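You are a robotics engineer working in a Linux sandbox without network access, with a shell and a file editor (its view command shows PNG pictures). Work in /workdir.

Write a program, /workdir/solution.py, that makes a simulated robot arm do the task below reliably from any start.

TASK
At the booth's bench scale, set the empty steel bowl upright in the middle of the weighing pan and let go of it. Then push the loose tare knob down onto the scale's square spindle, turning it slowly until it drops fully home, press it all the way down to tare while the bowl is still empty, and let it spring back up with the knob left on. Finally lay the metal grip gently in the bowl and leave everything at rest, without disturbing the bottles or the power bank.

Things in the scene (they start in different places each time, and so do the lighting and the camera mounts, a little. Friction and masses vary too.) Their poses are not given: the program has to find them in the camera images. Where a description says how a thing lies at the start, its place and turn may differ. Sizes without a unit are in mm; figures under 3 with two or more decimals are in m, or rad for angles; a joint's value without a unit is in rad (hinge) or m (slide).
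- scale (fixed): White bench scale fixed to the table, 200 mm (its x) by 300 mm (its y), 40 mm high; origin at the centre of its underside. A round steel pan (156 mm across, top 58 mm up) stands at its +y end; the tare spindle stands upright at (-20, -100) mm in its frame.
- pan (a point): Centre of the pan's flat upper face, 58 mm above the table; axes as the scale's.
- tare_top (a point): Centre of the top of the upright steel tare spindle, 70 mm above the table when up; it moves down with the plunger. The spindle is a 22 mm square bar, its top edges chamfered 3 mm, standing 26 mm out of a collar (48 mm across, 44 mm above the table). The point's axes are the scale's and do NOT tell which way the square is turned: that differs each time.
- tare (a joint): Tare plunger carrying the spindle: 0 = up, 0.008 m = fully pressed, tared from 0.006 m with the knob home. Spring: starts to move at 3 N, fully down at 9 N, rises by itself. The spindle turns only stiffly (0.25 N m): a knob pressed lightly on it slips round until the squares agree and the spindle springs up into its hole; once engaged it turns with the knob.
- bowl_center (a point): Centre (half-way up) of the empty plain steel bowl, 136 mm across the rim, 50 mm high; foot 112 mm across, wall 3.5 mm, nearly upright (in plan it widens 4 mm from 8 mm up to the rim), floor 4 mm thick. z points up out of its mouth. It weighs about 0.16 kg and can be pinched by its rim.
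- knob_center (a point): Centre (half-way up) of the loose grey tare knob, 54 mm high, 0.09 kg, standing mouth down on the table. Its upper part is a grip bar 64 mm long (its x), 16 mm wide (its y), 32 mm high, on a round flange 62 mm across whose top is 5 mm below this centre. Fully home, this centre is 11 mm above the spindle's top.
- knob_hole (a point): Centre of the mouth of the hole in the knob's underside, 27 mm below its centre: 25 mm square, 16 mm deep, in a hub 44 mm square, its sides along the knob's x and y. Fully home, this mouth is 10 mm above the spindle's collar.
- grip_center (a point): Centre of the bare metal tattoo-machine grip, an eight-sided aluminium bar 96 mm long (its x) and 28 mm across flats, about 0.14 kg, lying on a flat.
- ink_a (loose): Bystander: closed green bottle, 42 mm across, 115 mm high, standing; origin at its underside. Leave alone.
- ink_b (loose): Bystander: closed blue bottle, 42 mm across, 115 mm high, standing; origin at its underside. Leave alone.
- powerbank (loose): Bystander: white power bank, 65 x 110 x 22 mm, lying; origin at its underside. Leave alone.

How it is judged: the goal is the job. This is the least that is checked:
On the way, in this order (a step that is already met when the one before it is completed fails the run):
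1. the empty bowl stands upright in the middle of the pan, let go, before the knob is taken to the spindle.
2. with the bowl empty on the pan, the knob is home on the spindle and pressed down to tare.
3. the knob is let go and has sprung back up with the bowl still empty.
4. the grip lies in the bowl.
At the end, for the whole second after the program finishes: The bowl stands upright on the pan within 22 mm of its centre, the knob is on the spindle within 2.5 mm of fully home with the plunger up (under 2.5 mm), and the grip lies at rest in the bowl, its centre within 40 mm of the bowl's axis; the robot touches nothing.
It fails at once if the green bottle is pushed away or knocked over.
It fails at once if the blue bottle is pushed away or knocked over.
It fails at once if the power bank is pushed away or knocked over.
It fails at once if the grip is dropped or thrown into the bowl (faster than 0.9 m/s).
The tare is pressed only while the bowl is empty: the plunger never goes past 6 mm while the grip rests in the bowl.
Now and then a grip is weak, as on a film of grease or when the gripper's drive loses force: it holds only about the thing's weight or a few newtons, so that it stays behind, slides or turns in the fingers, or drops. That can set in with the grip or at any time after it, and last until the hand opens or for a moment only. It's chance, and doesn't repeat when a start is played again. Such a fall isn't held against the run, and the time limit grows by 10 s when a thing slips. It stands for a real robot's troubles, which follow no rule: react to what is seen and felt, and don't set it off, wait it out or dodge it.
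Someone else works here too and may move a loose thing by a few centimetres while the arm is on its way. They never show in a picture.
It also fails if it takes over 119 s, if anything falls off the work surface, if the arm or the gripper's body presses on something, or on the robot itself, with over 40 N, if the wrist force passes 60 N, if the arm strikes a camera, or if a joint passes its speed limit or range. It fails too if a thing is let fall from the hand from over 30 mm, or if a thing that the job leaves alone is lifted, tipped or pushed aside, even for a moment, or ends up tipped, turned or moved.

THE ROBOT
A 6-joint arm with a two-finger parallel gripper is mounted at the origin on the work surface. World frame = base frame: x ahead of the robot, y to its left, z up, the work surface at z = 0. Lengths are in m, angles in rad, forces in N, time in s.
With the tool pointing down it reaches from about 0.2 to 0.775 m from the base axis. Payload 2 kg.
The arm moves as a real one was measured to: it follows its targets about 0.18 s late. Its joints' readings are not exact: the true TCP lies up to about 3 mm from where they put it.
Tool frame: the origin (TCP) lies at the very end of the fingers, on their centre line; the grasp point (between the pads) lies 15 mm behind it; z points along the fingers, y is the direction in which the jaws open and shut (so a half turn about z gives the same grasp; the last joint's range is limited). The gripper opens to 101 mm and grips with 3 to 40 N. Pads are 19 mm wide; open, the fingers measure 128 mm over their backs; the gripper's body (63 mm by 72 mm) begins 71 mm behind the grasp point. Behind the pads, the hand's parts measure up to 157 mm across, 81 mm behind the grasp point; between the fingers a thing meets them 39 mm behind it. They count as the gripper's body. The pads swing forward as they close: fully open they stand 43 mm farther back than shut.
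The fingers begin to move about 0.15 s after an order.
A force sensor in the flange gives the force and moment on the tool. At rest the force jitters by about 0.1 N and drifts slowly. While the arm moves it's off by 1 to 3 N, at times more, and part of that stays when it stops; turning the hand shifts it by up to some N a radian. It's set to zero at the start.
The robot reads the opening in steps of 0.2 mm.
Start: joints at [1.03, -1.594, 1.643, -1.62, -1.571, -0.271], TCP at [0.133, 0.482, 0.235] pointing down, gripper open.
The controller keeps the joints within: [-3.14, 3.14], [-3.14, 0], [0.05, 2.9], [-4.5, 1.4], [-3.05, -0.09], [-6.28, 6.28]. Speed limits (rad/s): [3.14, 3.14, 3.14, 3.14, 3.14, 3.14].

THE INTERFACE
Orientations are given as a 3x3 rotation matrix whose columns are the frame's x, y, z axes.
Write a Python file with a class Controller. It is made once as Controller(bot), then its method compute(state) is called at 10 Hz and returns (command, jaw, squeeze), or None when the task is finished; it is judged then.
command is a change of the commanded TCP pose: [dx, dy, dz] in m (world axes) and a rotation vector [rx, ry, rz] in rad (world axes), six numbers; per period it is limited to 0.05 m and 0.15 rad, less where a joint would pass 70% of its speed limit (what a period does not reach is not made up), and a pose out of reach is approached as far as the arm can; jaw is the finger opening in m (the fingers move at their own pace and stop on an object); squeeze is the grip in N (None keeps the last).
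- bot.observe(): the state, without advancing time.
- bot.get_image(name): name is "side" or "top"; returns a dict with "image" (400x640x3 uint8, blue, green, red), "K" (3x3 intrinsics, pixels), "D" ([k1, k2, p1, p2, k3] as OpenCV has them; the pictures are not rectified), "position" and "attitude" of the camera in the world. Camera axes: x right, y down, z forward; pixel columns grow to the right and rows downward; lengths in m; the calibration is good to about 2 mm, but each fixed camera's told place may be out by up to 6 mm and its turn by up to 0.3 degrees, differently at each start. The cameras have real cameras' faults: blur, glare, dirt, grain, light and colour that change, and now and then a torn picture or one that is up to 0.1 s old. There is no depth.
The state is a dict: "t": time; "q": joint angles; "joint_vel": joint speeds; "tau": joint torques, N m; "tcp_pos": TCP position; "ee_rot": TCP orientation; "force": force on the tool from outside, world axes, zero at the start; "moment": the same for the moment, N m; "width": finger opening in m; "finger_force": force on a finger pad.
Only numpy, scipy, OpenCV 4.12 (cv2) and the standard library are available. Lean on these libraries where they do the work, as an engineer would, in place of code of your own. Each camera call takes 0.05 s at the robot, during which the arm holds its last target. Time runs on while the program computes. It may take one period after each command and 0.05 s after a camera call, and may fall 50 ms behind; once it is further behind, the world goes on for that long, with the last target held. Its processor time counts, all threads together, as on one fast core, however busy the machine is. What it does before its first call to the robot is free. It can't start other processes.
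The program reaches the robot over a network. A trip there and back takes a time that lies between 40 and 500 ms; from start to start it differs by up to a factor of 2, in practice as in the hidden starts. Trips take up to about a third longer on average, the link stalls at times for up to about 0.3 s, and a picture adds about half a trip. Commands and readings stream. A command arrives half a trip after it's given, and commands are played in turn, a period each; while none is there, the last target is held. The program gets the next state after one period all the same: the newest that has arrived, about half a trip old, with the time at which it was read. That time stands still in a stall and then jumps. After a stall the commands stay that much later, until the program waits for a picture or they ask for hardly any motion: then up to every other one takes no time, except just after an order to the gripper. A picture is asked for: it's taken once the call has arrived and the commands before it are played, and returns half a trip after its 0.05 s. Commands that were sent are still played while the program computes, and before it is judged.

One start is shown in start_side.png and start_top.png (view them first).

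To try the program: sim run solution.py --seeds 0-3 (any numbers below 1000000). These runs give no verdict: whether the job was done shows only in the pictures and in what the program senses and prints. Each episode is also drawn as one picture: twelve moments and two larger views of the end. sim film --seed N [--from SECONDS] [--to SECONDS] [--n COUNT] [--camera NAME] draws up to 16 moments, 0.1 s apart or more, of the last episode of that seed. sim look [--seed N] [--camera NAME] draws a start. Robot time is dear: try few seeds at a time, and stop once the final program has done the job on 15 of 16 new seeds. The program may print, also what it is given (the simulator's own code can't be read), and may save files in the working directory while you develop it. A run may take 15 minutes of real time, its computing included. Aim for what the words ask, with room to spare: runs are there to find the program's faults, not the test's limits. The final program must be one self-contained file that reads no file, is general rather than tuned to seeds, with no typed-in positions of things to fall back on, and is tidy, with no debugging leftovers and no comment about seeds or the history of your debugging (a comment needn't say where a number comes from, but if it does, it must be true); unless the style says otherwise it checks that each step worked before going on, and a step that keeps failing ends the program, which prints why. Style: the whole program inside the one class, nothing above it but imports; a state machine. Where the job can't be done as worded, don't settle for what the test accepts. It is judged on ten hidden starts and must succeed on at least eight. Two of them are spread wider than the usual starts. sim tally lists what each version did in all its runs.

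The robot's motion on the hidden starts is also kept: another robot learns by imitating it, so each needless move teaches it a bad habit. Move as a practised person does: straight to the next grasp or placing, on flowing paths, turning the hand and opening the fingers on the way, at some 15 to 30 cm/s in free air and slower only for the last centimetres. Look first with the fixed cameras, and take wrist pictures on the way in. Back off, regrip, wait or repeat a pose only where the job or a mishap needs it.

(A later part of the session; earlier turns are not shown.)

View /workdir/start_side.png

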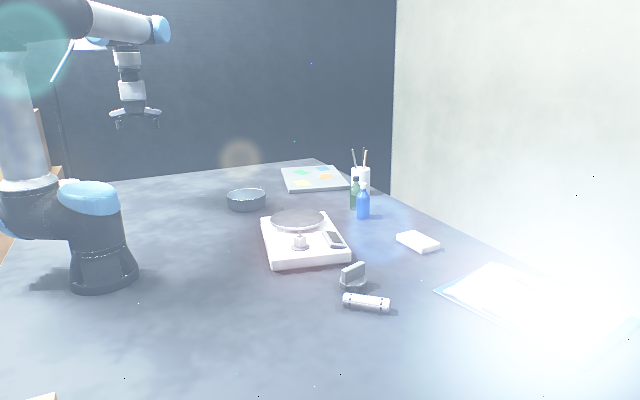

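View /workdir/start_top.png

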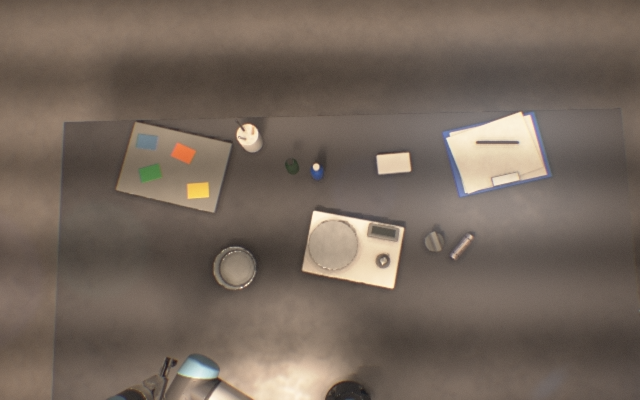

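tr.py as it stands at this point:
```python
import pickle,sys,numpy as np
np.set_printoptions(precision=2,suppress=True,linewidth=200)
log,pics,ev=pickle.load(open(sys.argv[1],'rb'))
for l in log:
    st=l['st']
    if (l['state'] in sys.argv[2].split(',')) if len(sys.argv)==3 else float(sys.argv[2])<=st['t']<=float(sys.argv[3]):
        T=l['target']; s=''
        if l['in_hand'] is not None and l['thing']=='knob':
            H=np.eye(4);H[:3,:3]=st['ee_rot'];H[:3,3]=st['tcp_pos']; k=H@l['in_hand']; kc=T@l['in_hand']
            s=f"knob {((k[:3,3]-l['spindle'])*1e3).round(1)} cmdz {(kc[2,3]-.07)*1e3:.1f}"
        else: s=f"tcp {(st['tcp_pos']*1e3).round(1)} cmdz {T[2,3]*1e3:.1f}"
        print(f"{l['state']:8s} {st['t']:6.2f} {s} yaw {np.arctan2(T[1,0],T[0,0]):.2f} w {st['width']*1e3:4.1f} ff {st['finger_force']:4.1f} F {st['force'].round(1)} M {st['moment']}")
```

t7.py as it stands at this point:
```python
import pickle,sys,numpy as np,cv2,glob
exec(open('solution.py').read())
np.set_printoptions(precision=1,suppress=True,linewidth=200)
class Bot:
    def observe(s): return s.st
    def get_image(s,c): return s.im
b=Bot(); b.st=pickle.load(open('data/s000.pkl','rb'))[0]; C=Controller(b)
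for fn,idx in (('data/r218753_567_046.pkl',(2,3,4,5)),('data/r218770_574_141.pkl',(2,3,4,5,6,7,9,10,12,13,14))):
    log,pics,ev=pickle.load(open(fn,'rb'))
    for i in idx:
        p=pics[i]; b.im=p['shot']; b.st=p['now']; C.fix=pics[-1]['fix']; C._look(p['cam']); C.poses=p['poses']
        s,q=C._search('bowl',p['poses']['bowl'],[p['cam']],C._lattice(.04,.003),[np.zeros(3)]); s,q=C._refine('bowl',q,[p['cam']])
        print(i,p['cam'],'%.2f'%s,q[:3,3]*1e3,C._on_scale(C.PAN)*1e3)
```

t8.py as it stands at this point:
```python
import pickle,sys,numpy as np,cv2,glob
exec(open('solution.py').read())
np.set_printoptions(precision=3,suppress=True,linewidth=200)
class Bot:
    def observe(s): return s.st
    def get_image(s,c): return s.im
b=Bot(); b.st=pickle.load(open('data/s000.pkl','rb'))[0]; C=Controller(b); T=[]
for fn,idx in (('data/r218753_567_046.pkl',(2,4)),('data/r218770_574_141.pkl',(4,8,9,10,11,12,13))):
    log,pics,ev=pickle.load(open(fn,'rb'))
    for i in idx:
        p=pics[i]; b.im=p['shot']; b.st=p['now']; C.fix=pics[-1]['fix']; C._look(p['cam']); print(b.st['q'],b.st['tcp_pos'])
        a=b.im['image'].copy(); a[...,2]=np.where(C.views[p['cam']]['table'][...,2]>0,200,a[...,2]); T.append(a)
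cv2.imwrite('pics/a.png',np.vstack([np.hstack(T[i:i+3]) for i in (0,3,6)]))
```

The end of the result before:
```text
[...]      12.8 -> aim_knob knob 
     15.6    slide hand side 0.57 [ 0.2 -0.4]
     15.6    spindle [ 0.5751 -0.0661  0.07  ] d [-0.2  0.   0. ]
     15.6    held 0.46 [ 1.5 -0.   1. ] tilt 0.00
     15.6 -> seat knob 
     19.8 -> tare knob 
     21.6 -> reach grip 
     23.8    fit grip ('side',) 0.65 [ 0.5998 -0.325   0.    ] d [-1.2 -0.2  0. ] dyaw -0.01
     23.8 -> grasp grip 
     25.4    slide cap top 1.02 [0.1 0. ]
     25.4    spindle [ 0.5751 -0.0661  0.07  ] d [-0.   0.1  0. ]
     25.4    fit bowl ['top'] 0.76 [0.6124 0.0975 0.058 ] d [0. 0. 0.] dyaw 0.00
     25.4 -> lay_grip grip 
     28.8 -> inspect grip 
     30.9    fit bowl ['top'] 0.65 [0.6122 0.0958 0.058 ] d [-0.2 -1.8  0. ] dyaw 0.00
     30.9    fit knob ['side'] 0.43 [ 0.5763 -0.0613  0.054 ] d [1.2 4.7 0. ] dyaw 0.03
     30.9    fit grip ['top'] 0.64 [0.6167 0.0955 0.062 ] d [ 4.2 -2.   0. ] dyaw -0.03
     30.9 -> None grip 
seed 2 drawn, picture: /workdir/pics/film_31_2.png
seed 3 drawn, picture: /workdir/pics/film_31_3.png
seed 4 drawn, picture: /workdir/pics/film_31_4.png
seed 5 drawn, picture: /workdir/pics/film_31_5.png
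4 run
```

```bash
cd /workdir; cat > show2.py <<'E'
import pickle,sys,numpy as np,cv2
exec(open('solution.py').read())
class Bot:
    def observe(s): return s.st
    def get_image(s,c): return s.im
b=Bot(); b.st=pickle.load(open('data/s000.pkl','rb'))[0]; C=Controller(b); T=[]
for arg in sys.argv[1:]:
  fn,idx=arg.split(':'); log,pics,ev=pickle.load(open(fn,'rb'))
  for i in map(int,idx.split(',')):
    p=pics[i]; b.im=p['shot']; b.st=p['now']; cam=p['cam']; C.fix=pics[-1]['fix']; C._look(cam)
    th=p['thing']; pose=p['poses'][th] if p['in_hand'] is None else C._hand()@p['in_hand']
    c=C._project(cam,pose[:3,3]+[0,0,.03])[0].round(); f=6
    a=cv2.resize(cv2.getRectSubPix(b.im['image'],(81,71),tuple(c)),None,fx=f,fy=f,interpolation=cv2.INTER_CUBIC)
    a=(255*(a/255.)**(np.log(.45)/np.log(a.mean()/255))).astype(np.uint8)
    for u in C._project(cam,C._edges(th,pose,C._camera(cam)[0])[0])[::2]: cv2.circle(a,tuple(np.round((u-c+[40.5,35.5])*f-.5).astype(int)),1,(0,0,255),-1)
    cv2.putText(a,f"{fn[-11:-4]} {i} {p['now']['t']:.1f} {p['state']} {th}",(5,20),0,.6,(0,0,255),2); T.append(a)
T+=[T[0]*0]*(-len(T)%4)
cv2.imwrite('pics/a.png',np.vstack([np.hstack(T[i:i+4]) for i in range(0,len(T),4)]))
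E
python3 show2.py data/r219025_515_093.pkl:4,5,6,10 data/r219048_576_082.pkl:4,5,6,10 data/r219025_498_128.pkl:3,4,7,8 data/r219019_605_031.pkl:3,4,7,11; python3 tr.py data/r219025_515_093.pkl 4.4 8;python3 tr.py data/r219025_498_128.pkl 4.4 8; python3 tr.py data/r219048_576_082.pkl 12 14.5; python3 tr.py data/r219048_576_082.pkl seat;  python3 tr.py data/r219019_605_031.pkl seat
```

View /workdir/pics/a.png

```text
grasp      4.40 tcp [461.2 382.7  34.7] cmdz 24.0 yaw 1.30 w 45.1 ff  0.0 F [ 0.7 -0.   0.3] M [ 0.02  0.1  -0.  ]
grasp      4.50 tcp [461.4 382.6  30.4] cmdz 24.0 yaw 1.30 w 45.1 ff  0.0 F [-0.3  1.   0.7] M [0.02 0.11 0.01]
grasp      4.57 tcp [461.4 382.6  28.2] cmdz 24.0 yaw 1.30 w 45.1 ff  0.0 F [0.4 0.3 0.8] M [0.03 0.11 0.01]
grasp      4.69 tcp [461.4 382.5  25.4] cmdz 24.0 yaw 1.30 w 45.1 ff  0.0 F [ 0.3 -0.6  1. ] M [ 0.02  0.1  -0.01]
set_bowl   4.79 tcp [461.4 382.5  24.5] cmdz 27.3 yaw 1.30 w 39.0 ff  0.0 F [ 0.7 -0.1  0.3] M [ 0.05  0.09 -0.  ]
set_bowl   5.19 tcp [461.7 382.6  24.3] cmdz 37.0 yaw 1.30 w  3.1 ff 15.9 F [ 1.2 -0.1  2.6] M [-0.09 -0.39  0.09]
set_bowl   5.31 tcp [461.7 382.6  24.3] cmdz 53.3 yaw 1.30 w  3.1 ff 15.9 F [1.  0.1 2.9] M [-0.1  -0.37  0.08]
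set_bowl   5.40 tcp [461.7 382.6  24.8] cmdz 75.9 yaw 1.30 w  3.1 ff 14.8 F [0.8 0.1 2. ] M [-0.06 -0.38  0.05]
set_bowl   5.52 tcp [461.3 382.5  27.9] cmdz 95.4 yaw 1.30 w  3.0 ff 13.2 F [-0.6 -0.2 -1.5] M [0.09 0.21 0.01]
set_bowl   5.61 tcp [461.1 382.4  34.7] cmdz 107.2 yaw 1.30 w  3.0 ff 13.5 F [-0.1  0.  -2.3] M [0.09 0.23 0.  ]
set_bowl   5.72 tcp [461.3 382.3  49.5] cmdz 111.9 yaw 1.30 w  3.0 ff 13.5 F [ 0.7 -0.8 -1.9] M [ 0.1   0.25 -0.02]
set_bowl   5.82 tcp [461.6 380.9  67.5] cmdz 112.0 yaw 1.30 w  3.0 ff 13.5 F [ 0.2  0.1 -2.3] M [ 0.2   0.2  -0.01]
set_bowl   5.92 tcp [461.9 374.9  85.4] cmdz 112.0 yaw 1.30 w  3.0 ff 13.5 F [-0.6 -0.1 -0.9] M [0.2  0.23 0.02]
set_bowl   6.00 tcp [462.2 365.2  97.3] cmdz 112.0 yaw 1.30 w  3.0 ff 13.5 F [-0.1  0.7 -1. ] M [0.25 0.23 0.  ]
set_bowl   6.12 tcp [462.8 343.7 107.2] cmdz 112.0 yaw 1.30 w  3.0 ff 13.5 F [-0.4  0.4 -0.7] M [0.17 0.2  0.01]
set_bowl   6.22 tcp [463.3 320.3 110.5] cmdz 111.7 yaw 1.30 w  3.0 ff 13.5 F [ 0.6 -0.1 -1.1] M [0.1  0.22 0.01]
set_bowl   6.31 tcp [463.8 298.  111.5] cmdz 109.7 yaw 1.30 w  3.0 ff 13.5 F [ 0.2  0.4 -1.8] M [ 0.11  0.23 -0.01]
set_bowl   6.40 tcp [464.3 275.3 111.9] cmdz 106.1 yaw 1.30 w  3.0 ff 13.5 F [-0.7 -0.3 -1.4] M [ 0.09  0.21 -0.  ]
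set_bowl   6.51 tcp [464.8 248.4 112. ] cmdz 101.0 yaw 1.30 w  3.0 ff 13.5 F [-0.  -0.9 -0.7] M [ 0.03  0.21 -0.02]
set_bowl   6.59 tcp [465.1 229.6 111.8] cmdz 95.3 yaw 1.30 w  3.0 ff 13.5 F [-0.1 -0.8 -1.7] M [-0.02  0.22  0.  ]
set_bowl   6.69 tcp [465.3 210.7 110.7] cmdz 90.2 yaw 1.30 w  3.0 ff 13.5 F [ 0.3 -0.8 -2.3] M [-0.02  0.23 -0.02]
set_bowl   6.82 tcp [465.5 193.1 107.4] cmdz 86.1 yaw 1.30 w  3.0 ff 13.5 F [ 1.3  0.1 -0.3] M [-0.02  0.22 -0.  ]
set_bowl   6.91 tcp [465.6 184.1 103.5] cmdz 83.5 yaw 1.30 w  3.0 ff 13.5 F [-0.7 -0.2 -1. ] M [-0.03  0.22 -0.01]
set_bowl   6.99 tcp [465.6 178.6  99.4] cmdz 82.0 yaw 1.30 w  3.0 ff 13.5 F [ 0.  -1.  -0.6] M [-0.01  0.22 -0.01]
set_bowl   7.10 tcp [465.6 174.6  93.8] cmdz 82.0 yaw 1.30 w  3.0 ff 13.5 F [-0.4 -0.5 -1.1] M [ 0.03  0.19 -0.01]
set_bowl   7.20 tcp [465.6 173.1  89.3] cmdz 82.0 yaw 1.30 w  3.0 ff 13.5 F [-0.6 -0.3 -0.9] M [0.07 0.21 0.  ]
set_bowl   7.32 tcp [465.6 172.5  85.3] cmdz 82.0 yaw 1.30 w  3.0 ff 13.5 F [-1.5 -0.4 -0.7] M [ 0.07  0.22 -0.01]
recover    7.41 tcp [465.7 172.4  83.5] cmdz 82.0 yaw 1.30 w  3.0 ff 14.8 F [-1.1  0.5  2.3] M [-0.06  0.09 -0.02]
recover    7.83 tcp [465.7 172.3  82. ] cmdz 82.0 yaw 1.30 w 36.5 ff  0.0 F [-0.3  0.1  0.1] M [0.04 0.11 0.  ]
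recover    7.92 tcp [465.7 172.3  82. ] cmdz 82.0 yaw 1.30 w 41.9 ff  0.0 F [-0.2  0.  -0.1] M [ 0.02  0.09 -0.01]
grasp      4.40 tcp [446.5 404.   36.3] cmdz 24.0 yaw 1.30 w 45.1 ff  0.0 F [0.4 0.2 0.5] M [0.03 0.1  0.02]
grasp      4.50 tcp [446.6 404.1  33.2] cmdz 24.0 yaw 1.30 w 45.1 ff  0.0 F [ 0.8  0.4 -0.2] M [0.04 0.09 0.  ]
grasp      4.60 tcp [446.5 404.   29.8] cmdz 24.0 yaw 1.30 w 45.1 ff  0.0 F [ 0.3  0.7 -0.2] M [ 0.06  0.1  -0.  ]
set_bowl   4.67 tcp [446.5 404.   27.6] cmdz 27.5 yaw 1.30 w 45.1 ff  0.0 F [ 0.7  0.7 -0. ] M [0.05 0.09 0.02]
set_bowl   5.34 tcp [446.9 404.   24.4] cmdz 37.8 yaw 1.30 w  3.1 ff 14.5 F [ 0.4 -0.4  4.3] M [-0.5  -0.1  -0.07]
set_bowl   5.43 tcp [446.9 404.   24.4] cmdz 55.1 yaw 1.30 w  3.1 ff 14.5 F [0.2 0.4 4.3] M [-0.53 -0.12 -0.04]
set_bowl   5.51 tcp [446.9 404.   24.4] cmdz 78.7 yaw 1.30 w  3.1 ff 14.5 F [ 0.4 -0.1  4.5] M [-0.52 -0.1  -0.05]
set_bowl   5.65 tcp [446.7 403.9  25.9] cmdz 97.6 yaw 1.30 w  3.0 ff 13.5 F [1.3 0.1 0.2] M [-0.24 -0.3  -0.  ]
set_bowl   5.75 tcp [446.3 403.9  31.3] cmdz 108.6 yaw 1.30 w  3.0 ff 13.9 F [ 0.6  0.8 -2.8] M [0.16 0.3  0.03]
set_bowl   5.85 tcp [446.3 403.9  42.7] cmdz 112.0 yaw 1.30 w  3.0 ff 14.0 F [-0.1  0.1 -3. ] M [0.13 0.24 0.01]
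set_bowl   5.95 tcp [446.6 403.1  60.4] cmdz 112.0 yaw 1.30 w  3.0 ff 14.0 F [-0.   0.2 -2.9] M [0.19 0.24 0.01]
set_bowl   6.04 tcp [446.9 399.2  78.3] cmdz 112.0 yaw 1.30 w  3.0 ff 14.0 F [ 1.   1.4 -2.2] M [0.27 0.21 0.04]
set_bowl   6.14 tcp [447.1 389.1  94.7] cmdz 112.0 yaw 1.30 w  3.0 ff 14.0 F [ 0.9  1.5 -2.3] M [0.29 0.23 0.04]
set_bowl   6.22 tcp [447.3 376.7 103. ] cmdz 111.9 yaw 1.30 w  3.0 ff 14.0 F [ 1.2  1.8 -0.6] M [0.22 0.21 0.03]
set_bowl   6.35 tcp [447.7 346.7 109.9] cmdz 110.3 yaw 1.30 w  3.0 ff 14.0 F [-1.   0.  -1.6] M [0.12 0.25 0.01]
set_bowl   6.45 tcp [448.  321.  111.4] cmdz 106.8 yaw 1.30 w  3.0 ff 14.0 F [ 0.6  0.9 -2.7] M [0.14 0.24 0.03]
set_bowl   6.54 tcp [448.2 297.3 111.9] cmdz 101.8 yaw 1.30 w  3.0 ff 14.0 F [ 1.4 -0.3 -1.8] M [-0.13  0.23 -0.02]
set_bowl   6.61 tcp [448.2 282.4 112. ] cmdz 95.9 yaw 1.30 w  3.0 ff 14.0 F [ 0.5  0.4 -1.8] M [ 0.08  0.22 -0.01]
set_bowl   6.74 tcp [448.3 254.7 111.5] cmdz 90.6 yaw 1.30 w  3.0 ff 14.0 F [ 0.   0.9 -1.4] M [0.02 0.24 0.01]
set_bowl   6.84 tcp [448.3 237.5 109.9] cmdz 86.3 yaw 1.30 w  3.0 ff 14.0 F [ 1.2  0.4 -1.7] M [-0.03  0.22 -0.  ]
set_bowl   6.95 tcp [448.3 223.3 106.4] cmdz 83.5 yaw 1.30 w  3.0 ff 14.0 F [ 0.8  0.7 -0.6] M [-0.    0.24  0.01]
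set_bowl   7.04 tcp [448.2 215.  102.2] cmdz 82.0 yaw 1.30 w  3.0 ff 14.0 F [ 0.2  0.2 -1.2] M [ 0.01  0.23 -0.01]
set_bowl   7.15 tcp [448.2 209.2  96.5] cmdz 82.0 yaw 1.30 w  3.0 ff 14.0 F [ 0.9 -0.5 -1.6] M [ 0.   0.2 -0. ]
set_bowl   7.24 tcp [448.1 206.8  91.9] cmdz 82.0 yaw 1.30 w  3.0 ff 14.0 F [ 0.5  0.3 -1.4] M [ 0.07  0.22 -0.  ]
set_bowl   7.35 tcp [448.1 205.7  87.3] cmdz 82.0 yaw 1.30 w  3.0 ff 14.0 F [ 0.9  0.7 -1.6] M [0.09 0.22 0.01]
recover    7.45 tcp [448.1 205.3  84.5] cmdz 82.0 yaw 1.30 w  3.0 ff 14.2 F [-0.6  0.5  0.4] M [ 0.    0.19 -0.01]
recover    7.95 tcp [448.2 205.2  82. ] cmdz 82.0 yaw 1.30 w 40.7 ff  0.0 F [ 0.6  0.8 -0.6] M [0.05 0.09 0.02]
grasp     12.08 tcp [500.5 151.9 127.9] cmdz 100.0 yaw 1.30 w 45.1 ff  0.0 F [-0.5  0.1 -1. ] M [0.01 0.12 0.02]
grasp     12.20 tcp [501.  151.7 127.3] cmdz 94.0 yaw 1.30 w 45.1 ff  0.0 F [-0.8 -0.  -0.8] M [0.03 0.13 0.03]
grasp     12.28 tcp [501.7 151.3 125.2] cmdz 89.3 yaw 1.30 w 45.1 ff  0.0 F [-0.2 -0.1  0.2] M [0.02 0.11 0.01]
grasp     12.40 tcp [502.5 150.8 117.8] cmdz 85.7 yaw 1.30 w 45.1 ff  0.0 F [-0.1 -0.5  0.6] M [ 0.02  0.11 -0.01]
grasp     12.48 tcp [502.8 150.6 111.4] cmdz 83.4 yaw 1.30 w 45.1 ff  0.0 F [-0.1 -0.1 -0.9] M [0.02 0.11 0.01]
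grasp     12.59 tcp [502.9 150.4 103.2] cmdz 82.0 yaw 1.30 w 45.1 ff  0.0 F [-0.   0.3 -1.4] M [ 0.03  0.11 -0.  ]
grasp     12.70 tcp [503.  150.4  96.4] cmdz 82.0 yaw 1.30 w 45.1 ff  0.0 F [-0.7 -0.2 -0.7] M [0.01 0.13 0.01]
grasp     12.80 tcp [503.  150.3  91.3] cmdz 82.0 yaw 1.30 w 45.1 ff  0.0 F [-0.6 -0.3 -0.1] M [0.02 0.11 0.02]
grasp     12.90 tcp [503.1 150.3  87.4] cmdz 82.0 yaw 1.30 w 45.1 ff  0.0 F [ 0.   0.3 -0.9] M [0.03 0.11 0.02]
grasp     12.99 tcp [503.  150.3  84.8] cmdz 82.0 yaw 1.30 w 45.1 ff  0.0 F [-0.  -0.  -1.1] M [0.03 0.12 0.  ]
recover   13.10 tcp [503.  150.3  83. ] cmdz 82.0 yaw 1.30 w 45.1 ff  0.0 F [-0.3 -0.1 -0.8] M [ 0.04  0.12 -0.01]
recover   13.65 tcp [503.3 150.4  82.3] cmdz 82.0 yaw 1.30 w  6.3 ff 12.0 F [0.3 0.8 1.3] M [ 0.08 -0.22  0.07]
recover   13.76 tcp [503.3 150.4  82.3] cmdz 82.0 yaw 1.30 w  6.3 ff 12.0 F [0.  0.7 1.5] M [ 0.07 -0.22  0.07]
recover   13.85 tcp [503.3 150.4  82.3] cmdz 85.1 yaw 1.30 w  6.3 ff 12.0 F [-0.1  0.3  1.6] M [ 0.06 -0.24  0.08]
recover   13.93 tcp [503.3 150.4  82.3] cmdz 94.2 yaw 1.30 w  6.3 ff 12.0 F [-0.   0.4  1.4] M [ 0.06 -0.22  0.09]
recover   14.06 tcp [503.3 150.4  82.3] cmdz 109.5 yaw 1.30 w  6.3 ff 12.0 F [-0.2  0.4  1.6] M [ 0.06 -0.22  0.08]
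recover   14.15 tcp [503.1 150.3  82. ] cmdz 124.8 yaw 1.30 w 15.5 ff  0.0 F [-0.4 -0.  -0.7] M [ 0.02  0.11 -0.01]
recover   14.25 tcp [503.  150.3  82.5] cmdz 133.9 yaw 1.30 w 28.2 ff  0.0 F [-0.4  0.1 -1.1] M [ 0.02  0.13 -0.  ]
recover   14.36 tcp [502.9 150.3  85.9] cmdz 137.0 yaw 1.30 w 41.9 ff  0.0 F [-0.1 -0.4 -1.2] M [ 0.02  0.13 -0.01]
reach     14.46 tcp [502.9 150.3  93.9] cmdz 134.9 yaw 1.30 w 45.1 ff  0.0 F [-0.2  0.4 -1.4] M [0.03 0.11 0.01]
seat      31.18 knob [ 13.9 -40.3  25.4] cmdz 10.0 yaw 2.59 w 15.3 ff 26.2 F [-1.4  1.2 -0.7] M [0.09 0.02 0.02]
seat      31.82 knob [ 2.7 -1.6 14. ] cmdz 6.0 yaw 2.59 w 15.3 ff 26.2 F [-1.1 -0.8 -1.4] M [-0.02  0.01  0.01]
seat      31.91 knob [ 2.7 -1.6 13.9] cmdz 2.0 yaw 2.59 w 15.3 ff 26.2 F [-0.9 -0.7 -1.5] M [-0.01 -0.01  0.02]
seat      32.02 knob [ 2.7 -1.6 13.9] cmdz -2.0 yaw 2.55 w 15.3 ff 26.2 F [-1.1 -0.6 -1.2] M [-0.02  0.01  0.02]
seat      32.12 knob [ 2.4 -1.4 13.5] cmdz -3.8 yaw 2.50 w 15.3 ff 26.2 F [-0.9 -0.7 -0.7] M [-0.07 -0.03  0.01]
seat      32.22 knob [ 1.2 -0.7 11.2] cmdz -4.5 yaw 2.46 w 15.3 ff 26.2 F [-1.4 -0.2 -1. ] M [-0.02  0.01  0.01]
seat      32.32 knob [ 0.4 -0.2  7.8] cmdz -4.8 yaw 2.41 w 15.3 ff 26.2 F [-1.3 -0.5 -1.4] M [-0.    0.01  0.01]
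seat      32.43 knob [ 0.1 -0.1  3.4] cmdz -4.9 yaw 2.37 w 15.3 ff 26.2 F [-1.4 -0.4 -1.2] M [-0.01  0.   -0.  ]
seat      32.52 knob [ 0.  -0.   0.1] cmdz -5.5 yaw 2.32 w 15.3 ff 26.2 F [-1.7 -1.1 -1.7] M [-0.01  0.02  0.  ]
seat      32.63 knob [-0.1  0.  -2.6] cmdz -7.4 yaw 2.28 w 15.3 ff 26.4 F [-0.4  0.3  0.2] M [ 0.27 -0.13  0.02]
seat      32.74 knob [ 0.3  0.2 -3.7] cmdz -8.6 yaw 2.28 w 15.3 ff 26.6 F [0.5 1.5 1.9] M [ 0.61 -0.55  0.03]
seat      32.82 knob [ 0.4  0.2 -4.1] cmdz -8.5 yaw 2.23 w 15.3 ff 26.6 F [1.1 1.9 2.3] M [ 0.67 -0.7   0.05]
seat      32.93 knob [ 0.5  0.3 -4.5] cmdz -8.5 yaw 2.19 w 15.3 ff 26.6 F [1.8 1.9 2.6] M [ 0.75 -0.84  0.05]
seat      33.04 knob [ 0.7  0.3 -5.2] cmdz -8.6 yaw 2.14 w 15.3 ff 26.7 F [1.7 2.2 3. ] M [ 0.75 -0.84  0.05]
seat      33.13 knob [ 0.9  0.4 -6.3] cmdz -8.6 yaw 2.10 w 15.3 ff 26.8 F [1.  2.  4.4] M [ 0.63 -0.84  0.06]
seat      33.24 knob [ 1.2  0.5 -7.4] cmdz -8.6 yaw 2.05 w 15.3 ff 26.9 F [1.4 2.  4.6] M [ 0.55 -0.83  0.05]
seat      33.34 knob [ 1.6  0.5 -7.7] cmdz -8.6 yaw 2.01 w 15.3 ff 27.0 F [1.1 1.1 4.8] M [ 0.53 -0.79  0.06]
seat      33.44 knob [ 1.9  0.5 -7.9] cmdz -8.8 yaw 1.96 w 15.3 ff 27.1 F [0.5 0.8 4.2] M [ 0.51 -0.5   0.07]
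seat      33.54 knob [ 2.1  0.4 -8. ] cmdz -8.9 yaw 1.92 w 15.3 ff 27.1 F [-0.1  0.9  5.1] M [ 0.48 -0.22  0.05]
seat      33.64 knob [ 2.2  0.4 -8.1] cmdz -8.6 yaw 1.87 w 15.3 ff 27.2 F [-1.2  2.2  5.1] M [0.43 0.05 0.07]
seat      33.73 knob [ 2.4  0.4 -8.1] cmdz -8.5 yaw 1.83 w 15.3 ff 27.2 F [-1.3  1.8  5.1] M [0.41 0.27 0.04]
seat      33.84 knob [ 2.6  0.4 -8.2] cmdz -8.4 yaw 1.78 w 15.3 ff 27.2 F [-2.1  1.8  5.6] M [0.33 0.61 0.04]
seat      33.93 knob [ 2.8  0.4 -8.4] cmdz -8.4 yaw 1.74 w 15.3 ff 27.2 F [-3.2  0.8  5.3] M [0.22 0.85 0.03]
seat      34.03 knob [ 3.   0.5 -8.5] cmdz -8.4 yaw 1.69 w 15.3 ff 27.2 F [-3.6 -0.2  5.6] M [0.07 1.05 0.04]
seat      34.12 knob [ 3.1  0.6 -8.4] cmdz -8.0 yaw 1.65 w 15.3 ff 27.2 F [-2.7 -0.8  6.1] M [-0.13  1.09  0.03]
seat      34.23 knob [ 3.1  0.9 -8.2] cmdz -7.8 yaw 1.60 w 15.3 ff 27.2 F [-2.8 -0.9  5.5] M [-0.37  0.98  0.02]
seat      34.33 knob [ 3.  1. -8.] cmdz -7.9 yaw 1.56 w 15.3 ff 27.2 F [-1.8 -0.9  5.5] M [-0.48  0.79  0.02]
seat      34.40 knob [ 2.9  1.1 -8. ] cmdz -7.9 yaw 1.51 w 15.3 ff 27.2 F [-2.8 -1.4  5.2] M [-0.49  0.67  0.03]
seat      34.52 knob [ 2.7  1.2 -7.9] cmdz -8.0 yaw 1.47 w 15.3 ff 27.2 F [-1.1 -0.9  5.2] M [-0.5   0.48  0.02]
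seat      34.61 knob [ 2.6  1.2 -7.7] cmdz -8.1 yaw 1.42 w 15.3 ff 27.2 F [-1.1 -1.3  4.8] M [-0.5   0.36  0.02]
seat      34.70 knob [ 2.5  1.2 -7.5] cmdz -8.1 yaw 1.38 w 15.3 ff 27.2 F [-0.6 -1.4  5.1] M [-0.47  0.28  0.02]
seat      34.84 knob [ 2.3  1.2 -7.4] cmdz -7.9 yaw 1.33 w 15.3 ff 27.1 F [-0.2 -1.2  5.1] M [-0.44  0.08  0.02]
seat      34.94 knob [ 2.2  1.1 -7.4] cmdz -7.9 yaw 1.29 w 15.3 ff 27.1 F [ 0.5 -1.3  4.9] M [-0.41 -0.04  0.  ]
seat      35.02 knob [ 2.1  1.1 -7.5] cmdz -8.3 yaw 1.24 w 15.3 ff 27.1 F [-0.3 -1.1  4.3] M [-0.37 -0.1   0.03]
seat      35.13 knob [ 2.   1.  -7.5] cmdz -8.4 yaw 1.20 w 15.3 ff 27.1 F [ 0.4 -0.7  5.2] M [-0.23 -0.21  0.01]
seat      35.24 knob [ 1.9  0.9 -7.5] cmdz -8.6 yaw 1.15 w 15.3 ff 27.1 F [ 0.5 -0.7  3.9] M [-0.13 -0.28 -0.01]
seat      35.34 knob [ 1.8  0.8 -7.5] cmdz -8.7 yaw 1.11 w 15.3 ff 27.1 F [1.  0.3 4.8] M [ 0.03 -0.3  -0.01]
seat      35.44 knob [ 1.8  0.6 -7.5] cmdz -8.6 yaw 1.06 w 15.3 ff 27.1 F [0.2 1.  4.4] M [ 0.24 -0.24  0.01]
seat      35.54 knob [ 1.8  0.5 -7.7] cmdz -8.8 yaw 1.02 w 15.3 ff 27.1 F [0.  1.4 4.6] M [ 0.41 -0.13 -0.01]
seat      35.64 knob [ 1.9  0.3 -7.9] cmdz -9.0 yaw 0.97 w 15.3 ff 27.1 F [-0.   1.1  4.3] M [ 0.57  0.06 -0.02]
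seat      35.73 knob [ 2.   0.2 -8.1] cmdz -10.8 yaw 0.93 w 15.3 ff 26.3 F [0.5 1.1 0.7] M [ 0.64  0.16 -0.04]
seat      35.82 knob [ 1.9  0.3 -8.6] cmdz -12.8 yaw 0.93 w 15.3 ff 26.3 F [-0.1  2.4 -1. ] M [ 0.81  0.2  -0.03]
seat      35.94 knob [ 2.2  0.2 -8.8] cmdz -14.0 yaw 0.93 w 15.3 ff 26.2 F [-1.7  0.3 -0.4] M [ 0.11  0.43 -0.02]
seat      36.03 knob [ 2.5  0.4 -8.9] cmdz -14.5 yaw 0.93 w 15.3 ff 26.2 F [-0.3  0.1 -1.5] M [ 0.    0.08 -0.  ]
seat      36.14 knob [ 2.7  0.6 -9.2] cmdz -14.9 yaw 0.93 w 15.3 ff 26.2 F [-0.1 -0.5 -1.3] M [-0.02 -0.01 -0.01]
seat      36.24 knob [  2.7   0.9 -10.3] cmdz -15.7 yaw 0.93 w 15.3 ff 26.2 F [-0.2 -0.  -1.3] M [ 0.   -0.01  0.01]
seat      36.34 knob [  2.4   0.9 -11.8] cmdz -17.0 yaw 0.93 w 15.3 ff 26.2 F [-0.3  0.  -1.1] M [-0.01  0.01 -0.01]
seat      15.18 knob [-11.  -15.   23.4] cmdz 10.0 yaw 2.22 w 15.3 ff 25.7 F [-1.6 -0.4  0.1] M [ 0.03  0.01 -0.04]
seat      15.72 knob [-0.9  1.1 14. ] cmdz 6.0 yaw 2.22 w 15.3 ff 25.7 F [-0.9 -1.8 -0.7] M [-0.1   0.04 -0.01]
seat      15.82 knob [-0.8  1.2 13.9] cmdz 2.0 yaw 2.22 w 15.3 ff 25.7 F [-0.8 -1.8 -0.6] M [-0.11  0.04 -0.02]
seat      15.90 knob [-0.7  1.  13.5] cmdz -2.0 yaw 2.18 w 15.3 ff 25.7 F [-1.4 -2.  -0.7] M [-0.11  0.07 -0.02]
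seat      16.02 knob [-0.3  0.4 10.7] cmdz -3.8 yaw 2.13 w 15.3 ff 25.7 F [-0.9 -1.9 -0.5] M [-0.15  0.05 -0.01]
seat      16.12 knob [-0.1  0.2  7.2] cmdz -4.5 yaw 2.09 w 15.3 ff 25.7 F [-0.9 -1.6 -0.3] M [-0.12  0.05 -0.01]
seat      16.23 knob [-0.1  0.1  3. ] cmdz -4.8 yaw 2.04 w 15.3 ff 25.7 F [-0.5 -1.8 -1. ] M [-0.11  0.    0.  ]
seat      16.32 knob [-0.1  0.  -0.4] cmdz -5.8 yaw 2.00 w 15.3 ff 25.7 F [-0.3 -1.8 -0.7] M [-0.14 -0.    0.01]
seat      16.42 knob [ 0.1  0.2 -2.4] cmdz -7.3 yaw 1.95 w 15.3 ff 26.0 F [ 0.1 -0.4  2.3] M [ 0.49 -0.28  0.04]
seat      16.52 knob [ 0.2  0.3 -3.6] cmdz -7.6 yaw 1.91 w 15.3 ff 26.1 F [0.6 0.6 3.2] M [ 0.79 -0.3   0.06]
seat      16.62 knob [ 0.3  0.4 -4.3] cmdz -7.7 yaw 1.86 w 15.3 ff 26.1 F [0.1 2.2 3.3] M [ 1.   -0.25  0.02]
seat      16.71 knob [ 0.4  0.5 -5. ] cmdz -7.7 yaw 1.82 w 15.3 ff 26.2 F [-0.1  2.3  4.3] M [ 1.07 -0.11  0.04]
seat      16.82 knob [ 0.7  0.7 -6.2] cmdz -7.6 yaw 1.77 w 15.3 ff 26.5 F [-2.4  1.5  5.7] M [1.05 0.32 0.  ]
seat      16.90 knob [ 1.   0.8 -6.8] cmdz -7.3 yaw 1.73 w 15.3 ff 26.6 F [-1.7  2.2  5.7] M [1.13 0.41 0.04]
seat      17.02 knob [ 1.3  1.1 -7.2] cmdz -7.1 yaw 1.68 w 15.3 ff 26.6 F [-1.9  2.5  6.4] M [1.14 0.46 0.04]
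seat      17.12 knob [ 1.4  1.3 -7.3] cmdz -7.0 yaw 1.64 w 15.3 ff 26.6 F [-1.9  1.5  6. ] M [0.98 0.53 0.05]
seat      17.22 knob [ 1.6  1.5 -7.2] cmdz -7.3 yaw 1.59 w 15.3 ff 26.6 F [-1.1  1.9  5.3] M [0.87 0.48 0.02]
seat      17.32 knob [ 1.7  1.7 -7. ] cmdz -7.3 yaw 1.55 w 15.3 ff 26.6 F [-2.2  1.1  6.1] M [0.6  0.55 0.03]
seat      17.42 knob [ 1.8  1.9 -6.8] cmdz -7.0 yaw 1.50 w 15.3 ff 26.6 F [-2.3  0.3  5.7] M [0.39 0.56 0.04]
seat      17.52 knob [ 1.9  2.1 -6.7] cmdz -7.0 yaw 1.46 w 15.3 ff 26.6 F [-1.7 -0.5  5.7] M [0.19 0.55 0.04]
seat      17.62 knob [ 2.   2.3 -6.8] cmdz -7.3 yaw 1.41 w 15.3 ff 26.6 F [-2.  -0.7  5.2] M [0.05 0.56 0.04]
seat      17.72 knob [ 2.1  2.5 -6.8] cmdz -7.6 yaw 1.37 w 15.3 ff 26.6 F [-1.2 -1.   5. ] M [-0.12  0.49  0.06]
seat      17.81 knob [ 2.1  2.6 -6.7] cmdz -7.9 yaw 1.32 w 15.3 ff 26.6 F [-1.8 -1.1  4.7] M [-0.2   0.4   0.05]
seat      17.92 knob [ 2.1  2.8 -6.6] cmdz -7.9 yaw 1.28 w 15.3 ff 26.6 F [ 0.2 -1.8  5.1] M [-0.33  0.2   0.04]
seat      18.02 knob [ 2.1  2.9 -6.7] cmdz -7.6 yaw 1.23 w 15.3 ff 26.6 F [ 0.7 -1.2  5.7] M [-0.43  0.03  0.04]
seat      18.12 knob [ 2.   3.  -6.9] cmdz -7.4 yaw 1.19 w 15.3 ff 26.6 F [ 0.6 -2.1  5.5] M [-0.48 -0.14  0.05]
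seat      18.20 knob [ 1.9  3.  -7.1] cmdz -7.2 yaw 1.14 w 15.3 ff 26.6 F [ 0.4 -2.1  6.4] M [-0.51 -0.28  0.03]
seat      18.31 knob [ 1.8  2.9 -7.2] cmdz -7.0 yaw 1.10 w 15.3 ff 26.5 F [ 1.3 -0.7  5.8] M [-0.37 -0.53  0.05]
seat      18.43 knob [ 1.8  2.7 -7.1] cmdz -7.2 yaw 1.05 w 15.3 ff 26.5 F [ 2.3 -0.5  5.6] M [-0.06 -0.63  0.03]
seat      18.52 knob [ 1.8  2.5 -6.9] cmdz -7.4 yaw 1.01 w 15.3 ff 26.5 F [ 2.2 -0.5  5.2] M [ 0.16 -0.53  0.02]
seat      18.62 knob [ 1.9  2.2 -6.8] cmdz -7.5 yaw 0.96 w 15.3 ff 26.5 F [1.2 1.  5.6] M [ 0.34 -0.37  0.02]
seat      18.71 knob [ 2.1  2.1 -6.7] cmdz -7.5 yaw 0.92 w 15.3 ff 26.5 F [1.6 1.4 4.9] M [ 0.45 -0.27  0.01]
seat      18.81 knob [ 2.3  2.  -6.7] cmdz -7.9 yaw 0.87 w 15.3 ff 26.5 F [1.  0.8 4.8] M [ 0.43 -0.03  0.02]
seat      18.91 knob [ 2.6  2.  -6.9] cmdz -7.9 yaw 0.83 w 15.3 ff 26.5 F [0.1 1.4 5.4] M [0.47 0.18 0.  ]
seat      19.01 knob [ 2.8  2.  -7.1] cmdz -8.1 yaw 0.78 w 15.3 ff 26.5 F [-0.8  1.   4.6] M [ 0.37  0.39 -0.  ]
seat      19.12 knob [ 2.9  2.1 -7.5] cmdz -10.1 yaw 0.78 w 15.3 ff 25.6 F [-0.1  0.1 -1.9] M [ 0.08  0.28 -0.05]
seat      19.22 knob [ 3.   2.3 -7.8] cmdz -12.1 yaw 0.78 w 15.3 ff 25.7 F [ 0.7 -0.  -0.5] M [-0.04  0.12 -0.02]
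seat      19.32 knob [ 3.2  2.5 -7.9] cmdz -13.2 yaw 0.78 w 15.3 ff 25.7 F [ 1.3 -0.8 -0.6] M [-0.03 -0.09  0.01]
seat      19.43 knob [ 3.2  2.8 -8.3] cmdz -13.9 yaw 0.78 w 15.3 ff 25.7 F [ 1.6 -0.8 -0. ] M [-0.04 -0.11  0.02]
seat      19.51 knob [ 3.   2.8 -9.3] cmdz -14.7 yaw 0.78 w 15.3 ff 25.7 F [ 1.4 -0.8 -0.9] M [-0.08 -0.1   0.02]
seat      19.61 knob [  2.8   2.7 -10.9] cmdz -16.0 yaw 0.78 w 15.3 ff 25.7 F [ 1.7 -0.5 -0.4] M [-0.04 -0.11 -0.  ]
seat      19.72 knob [  2.7   2.8 -12.4] cmdz -17.4 yaw 0.78 w 15.3 ff 25.7 F [ 1.9 -0.2 -0.3] M [-0.03 -0.09 -0.  ]
```

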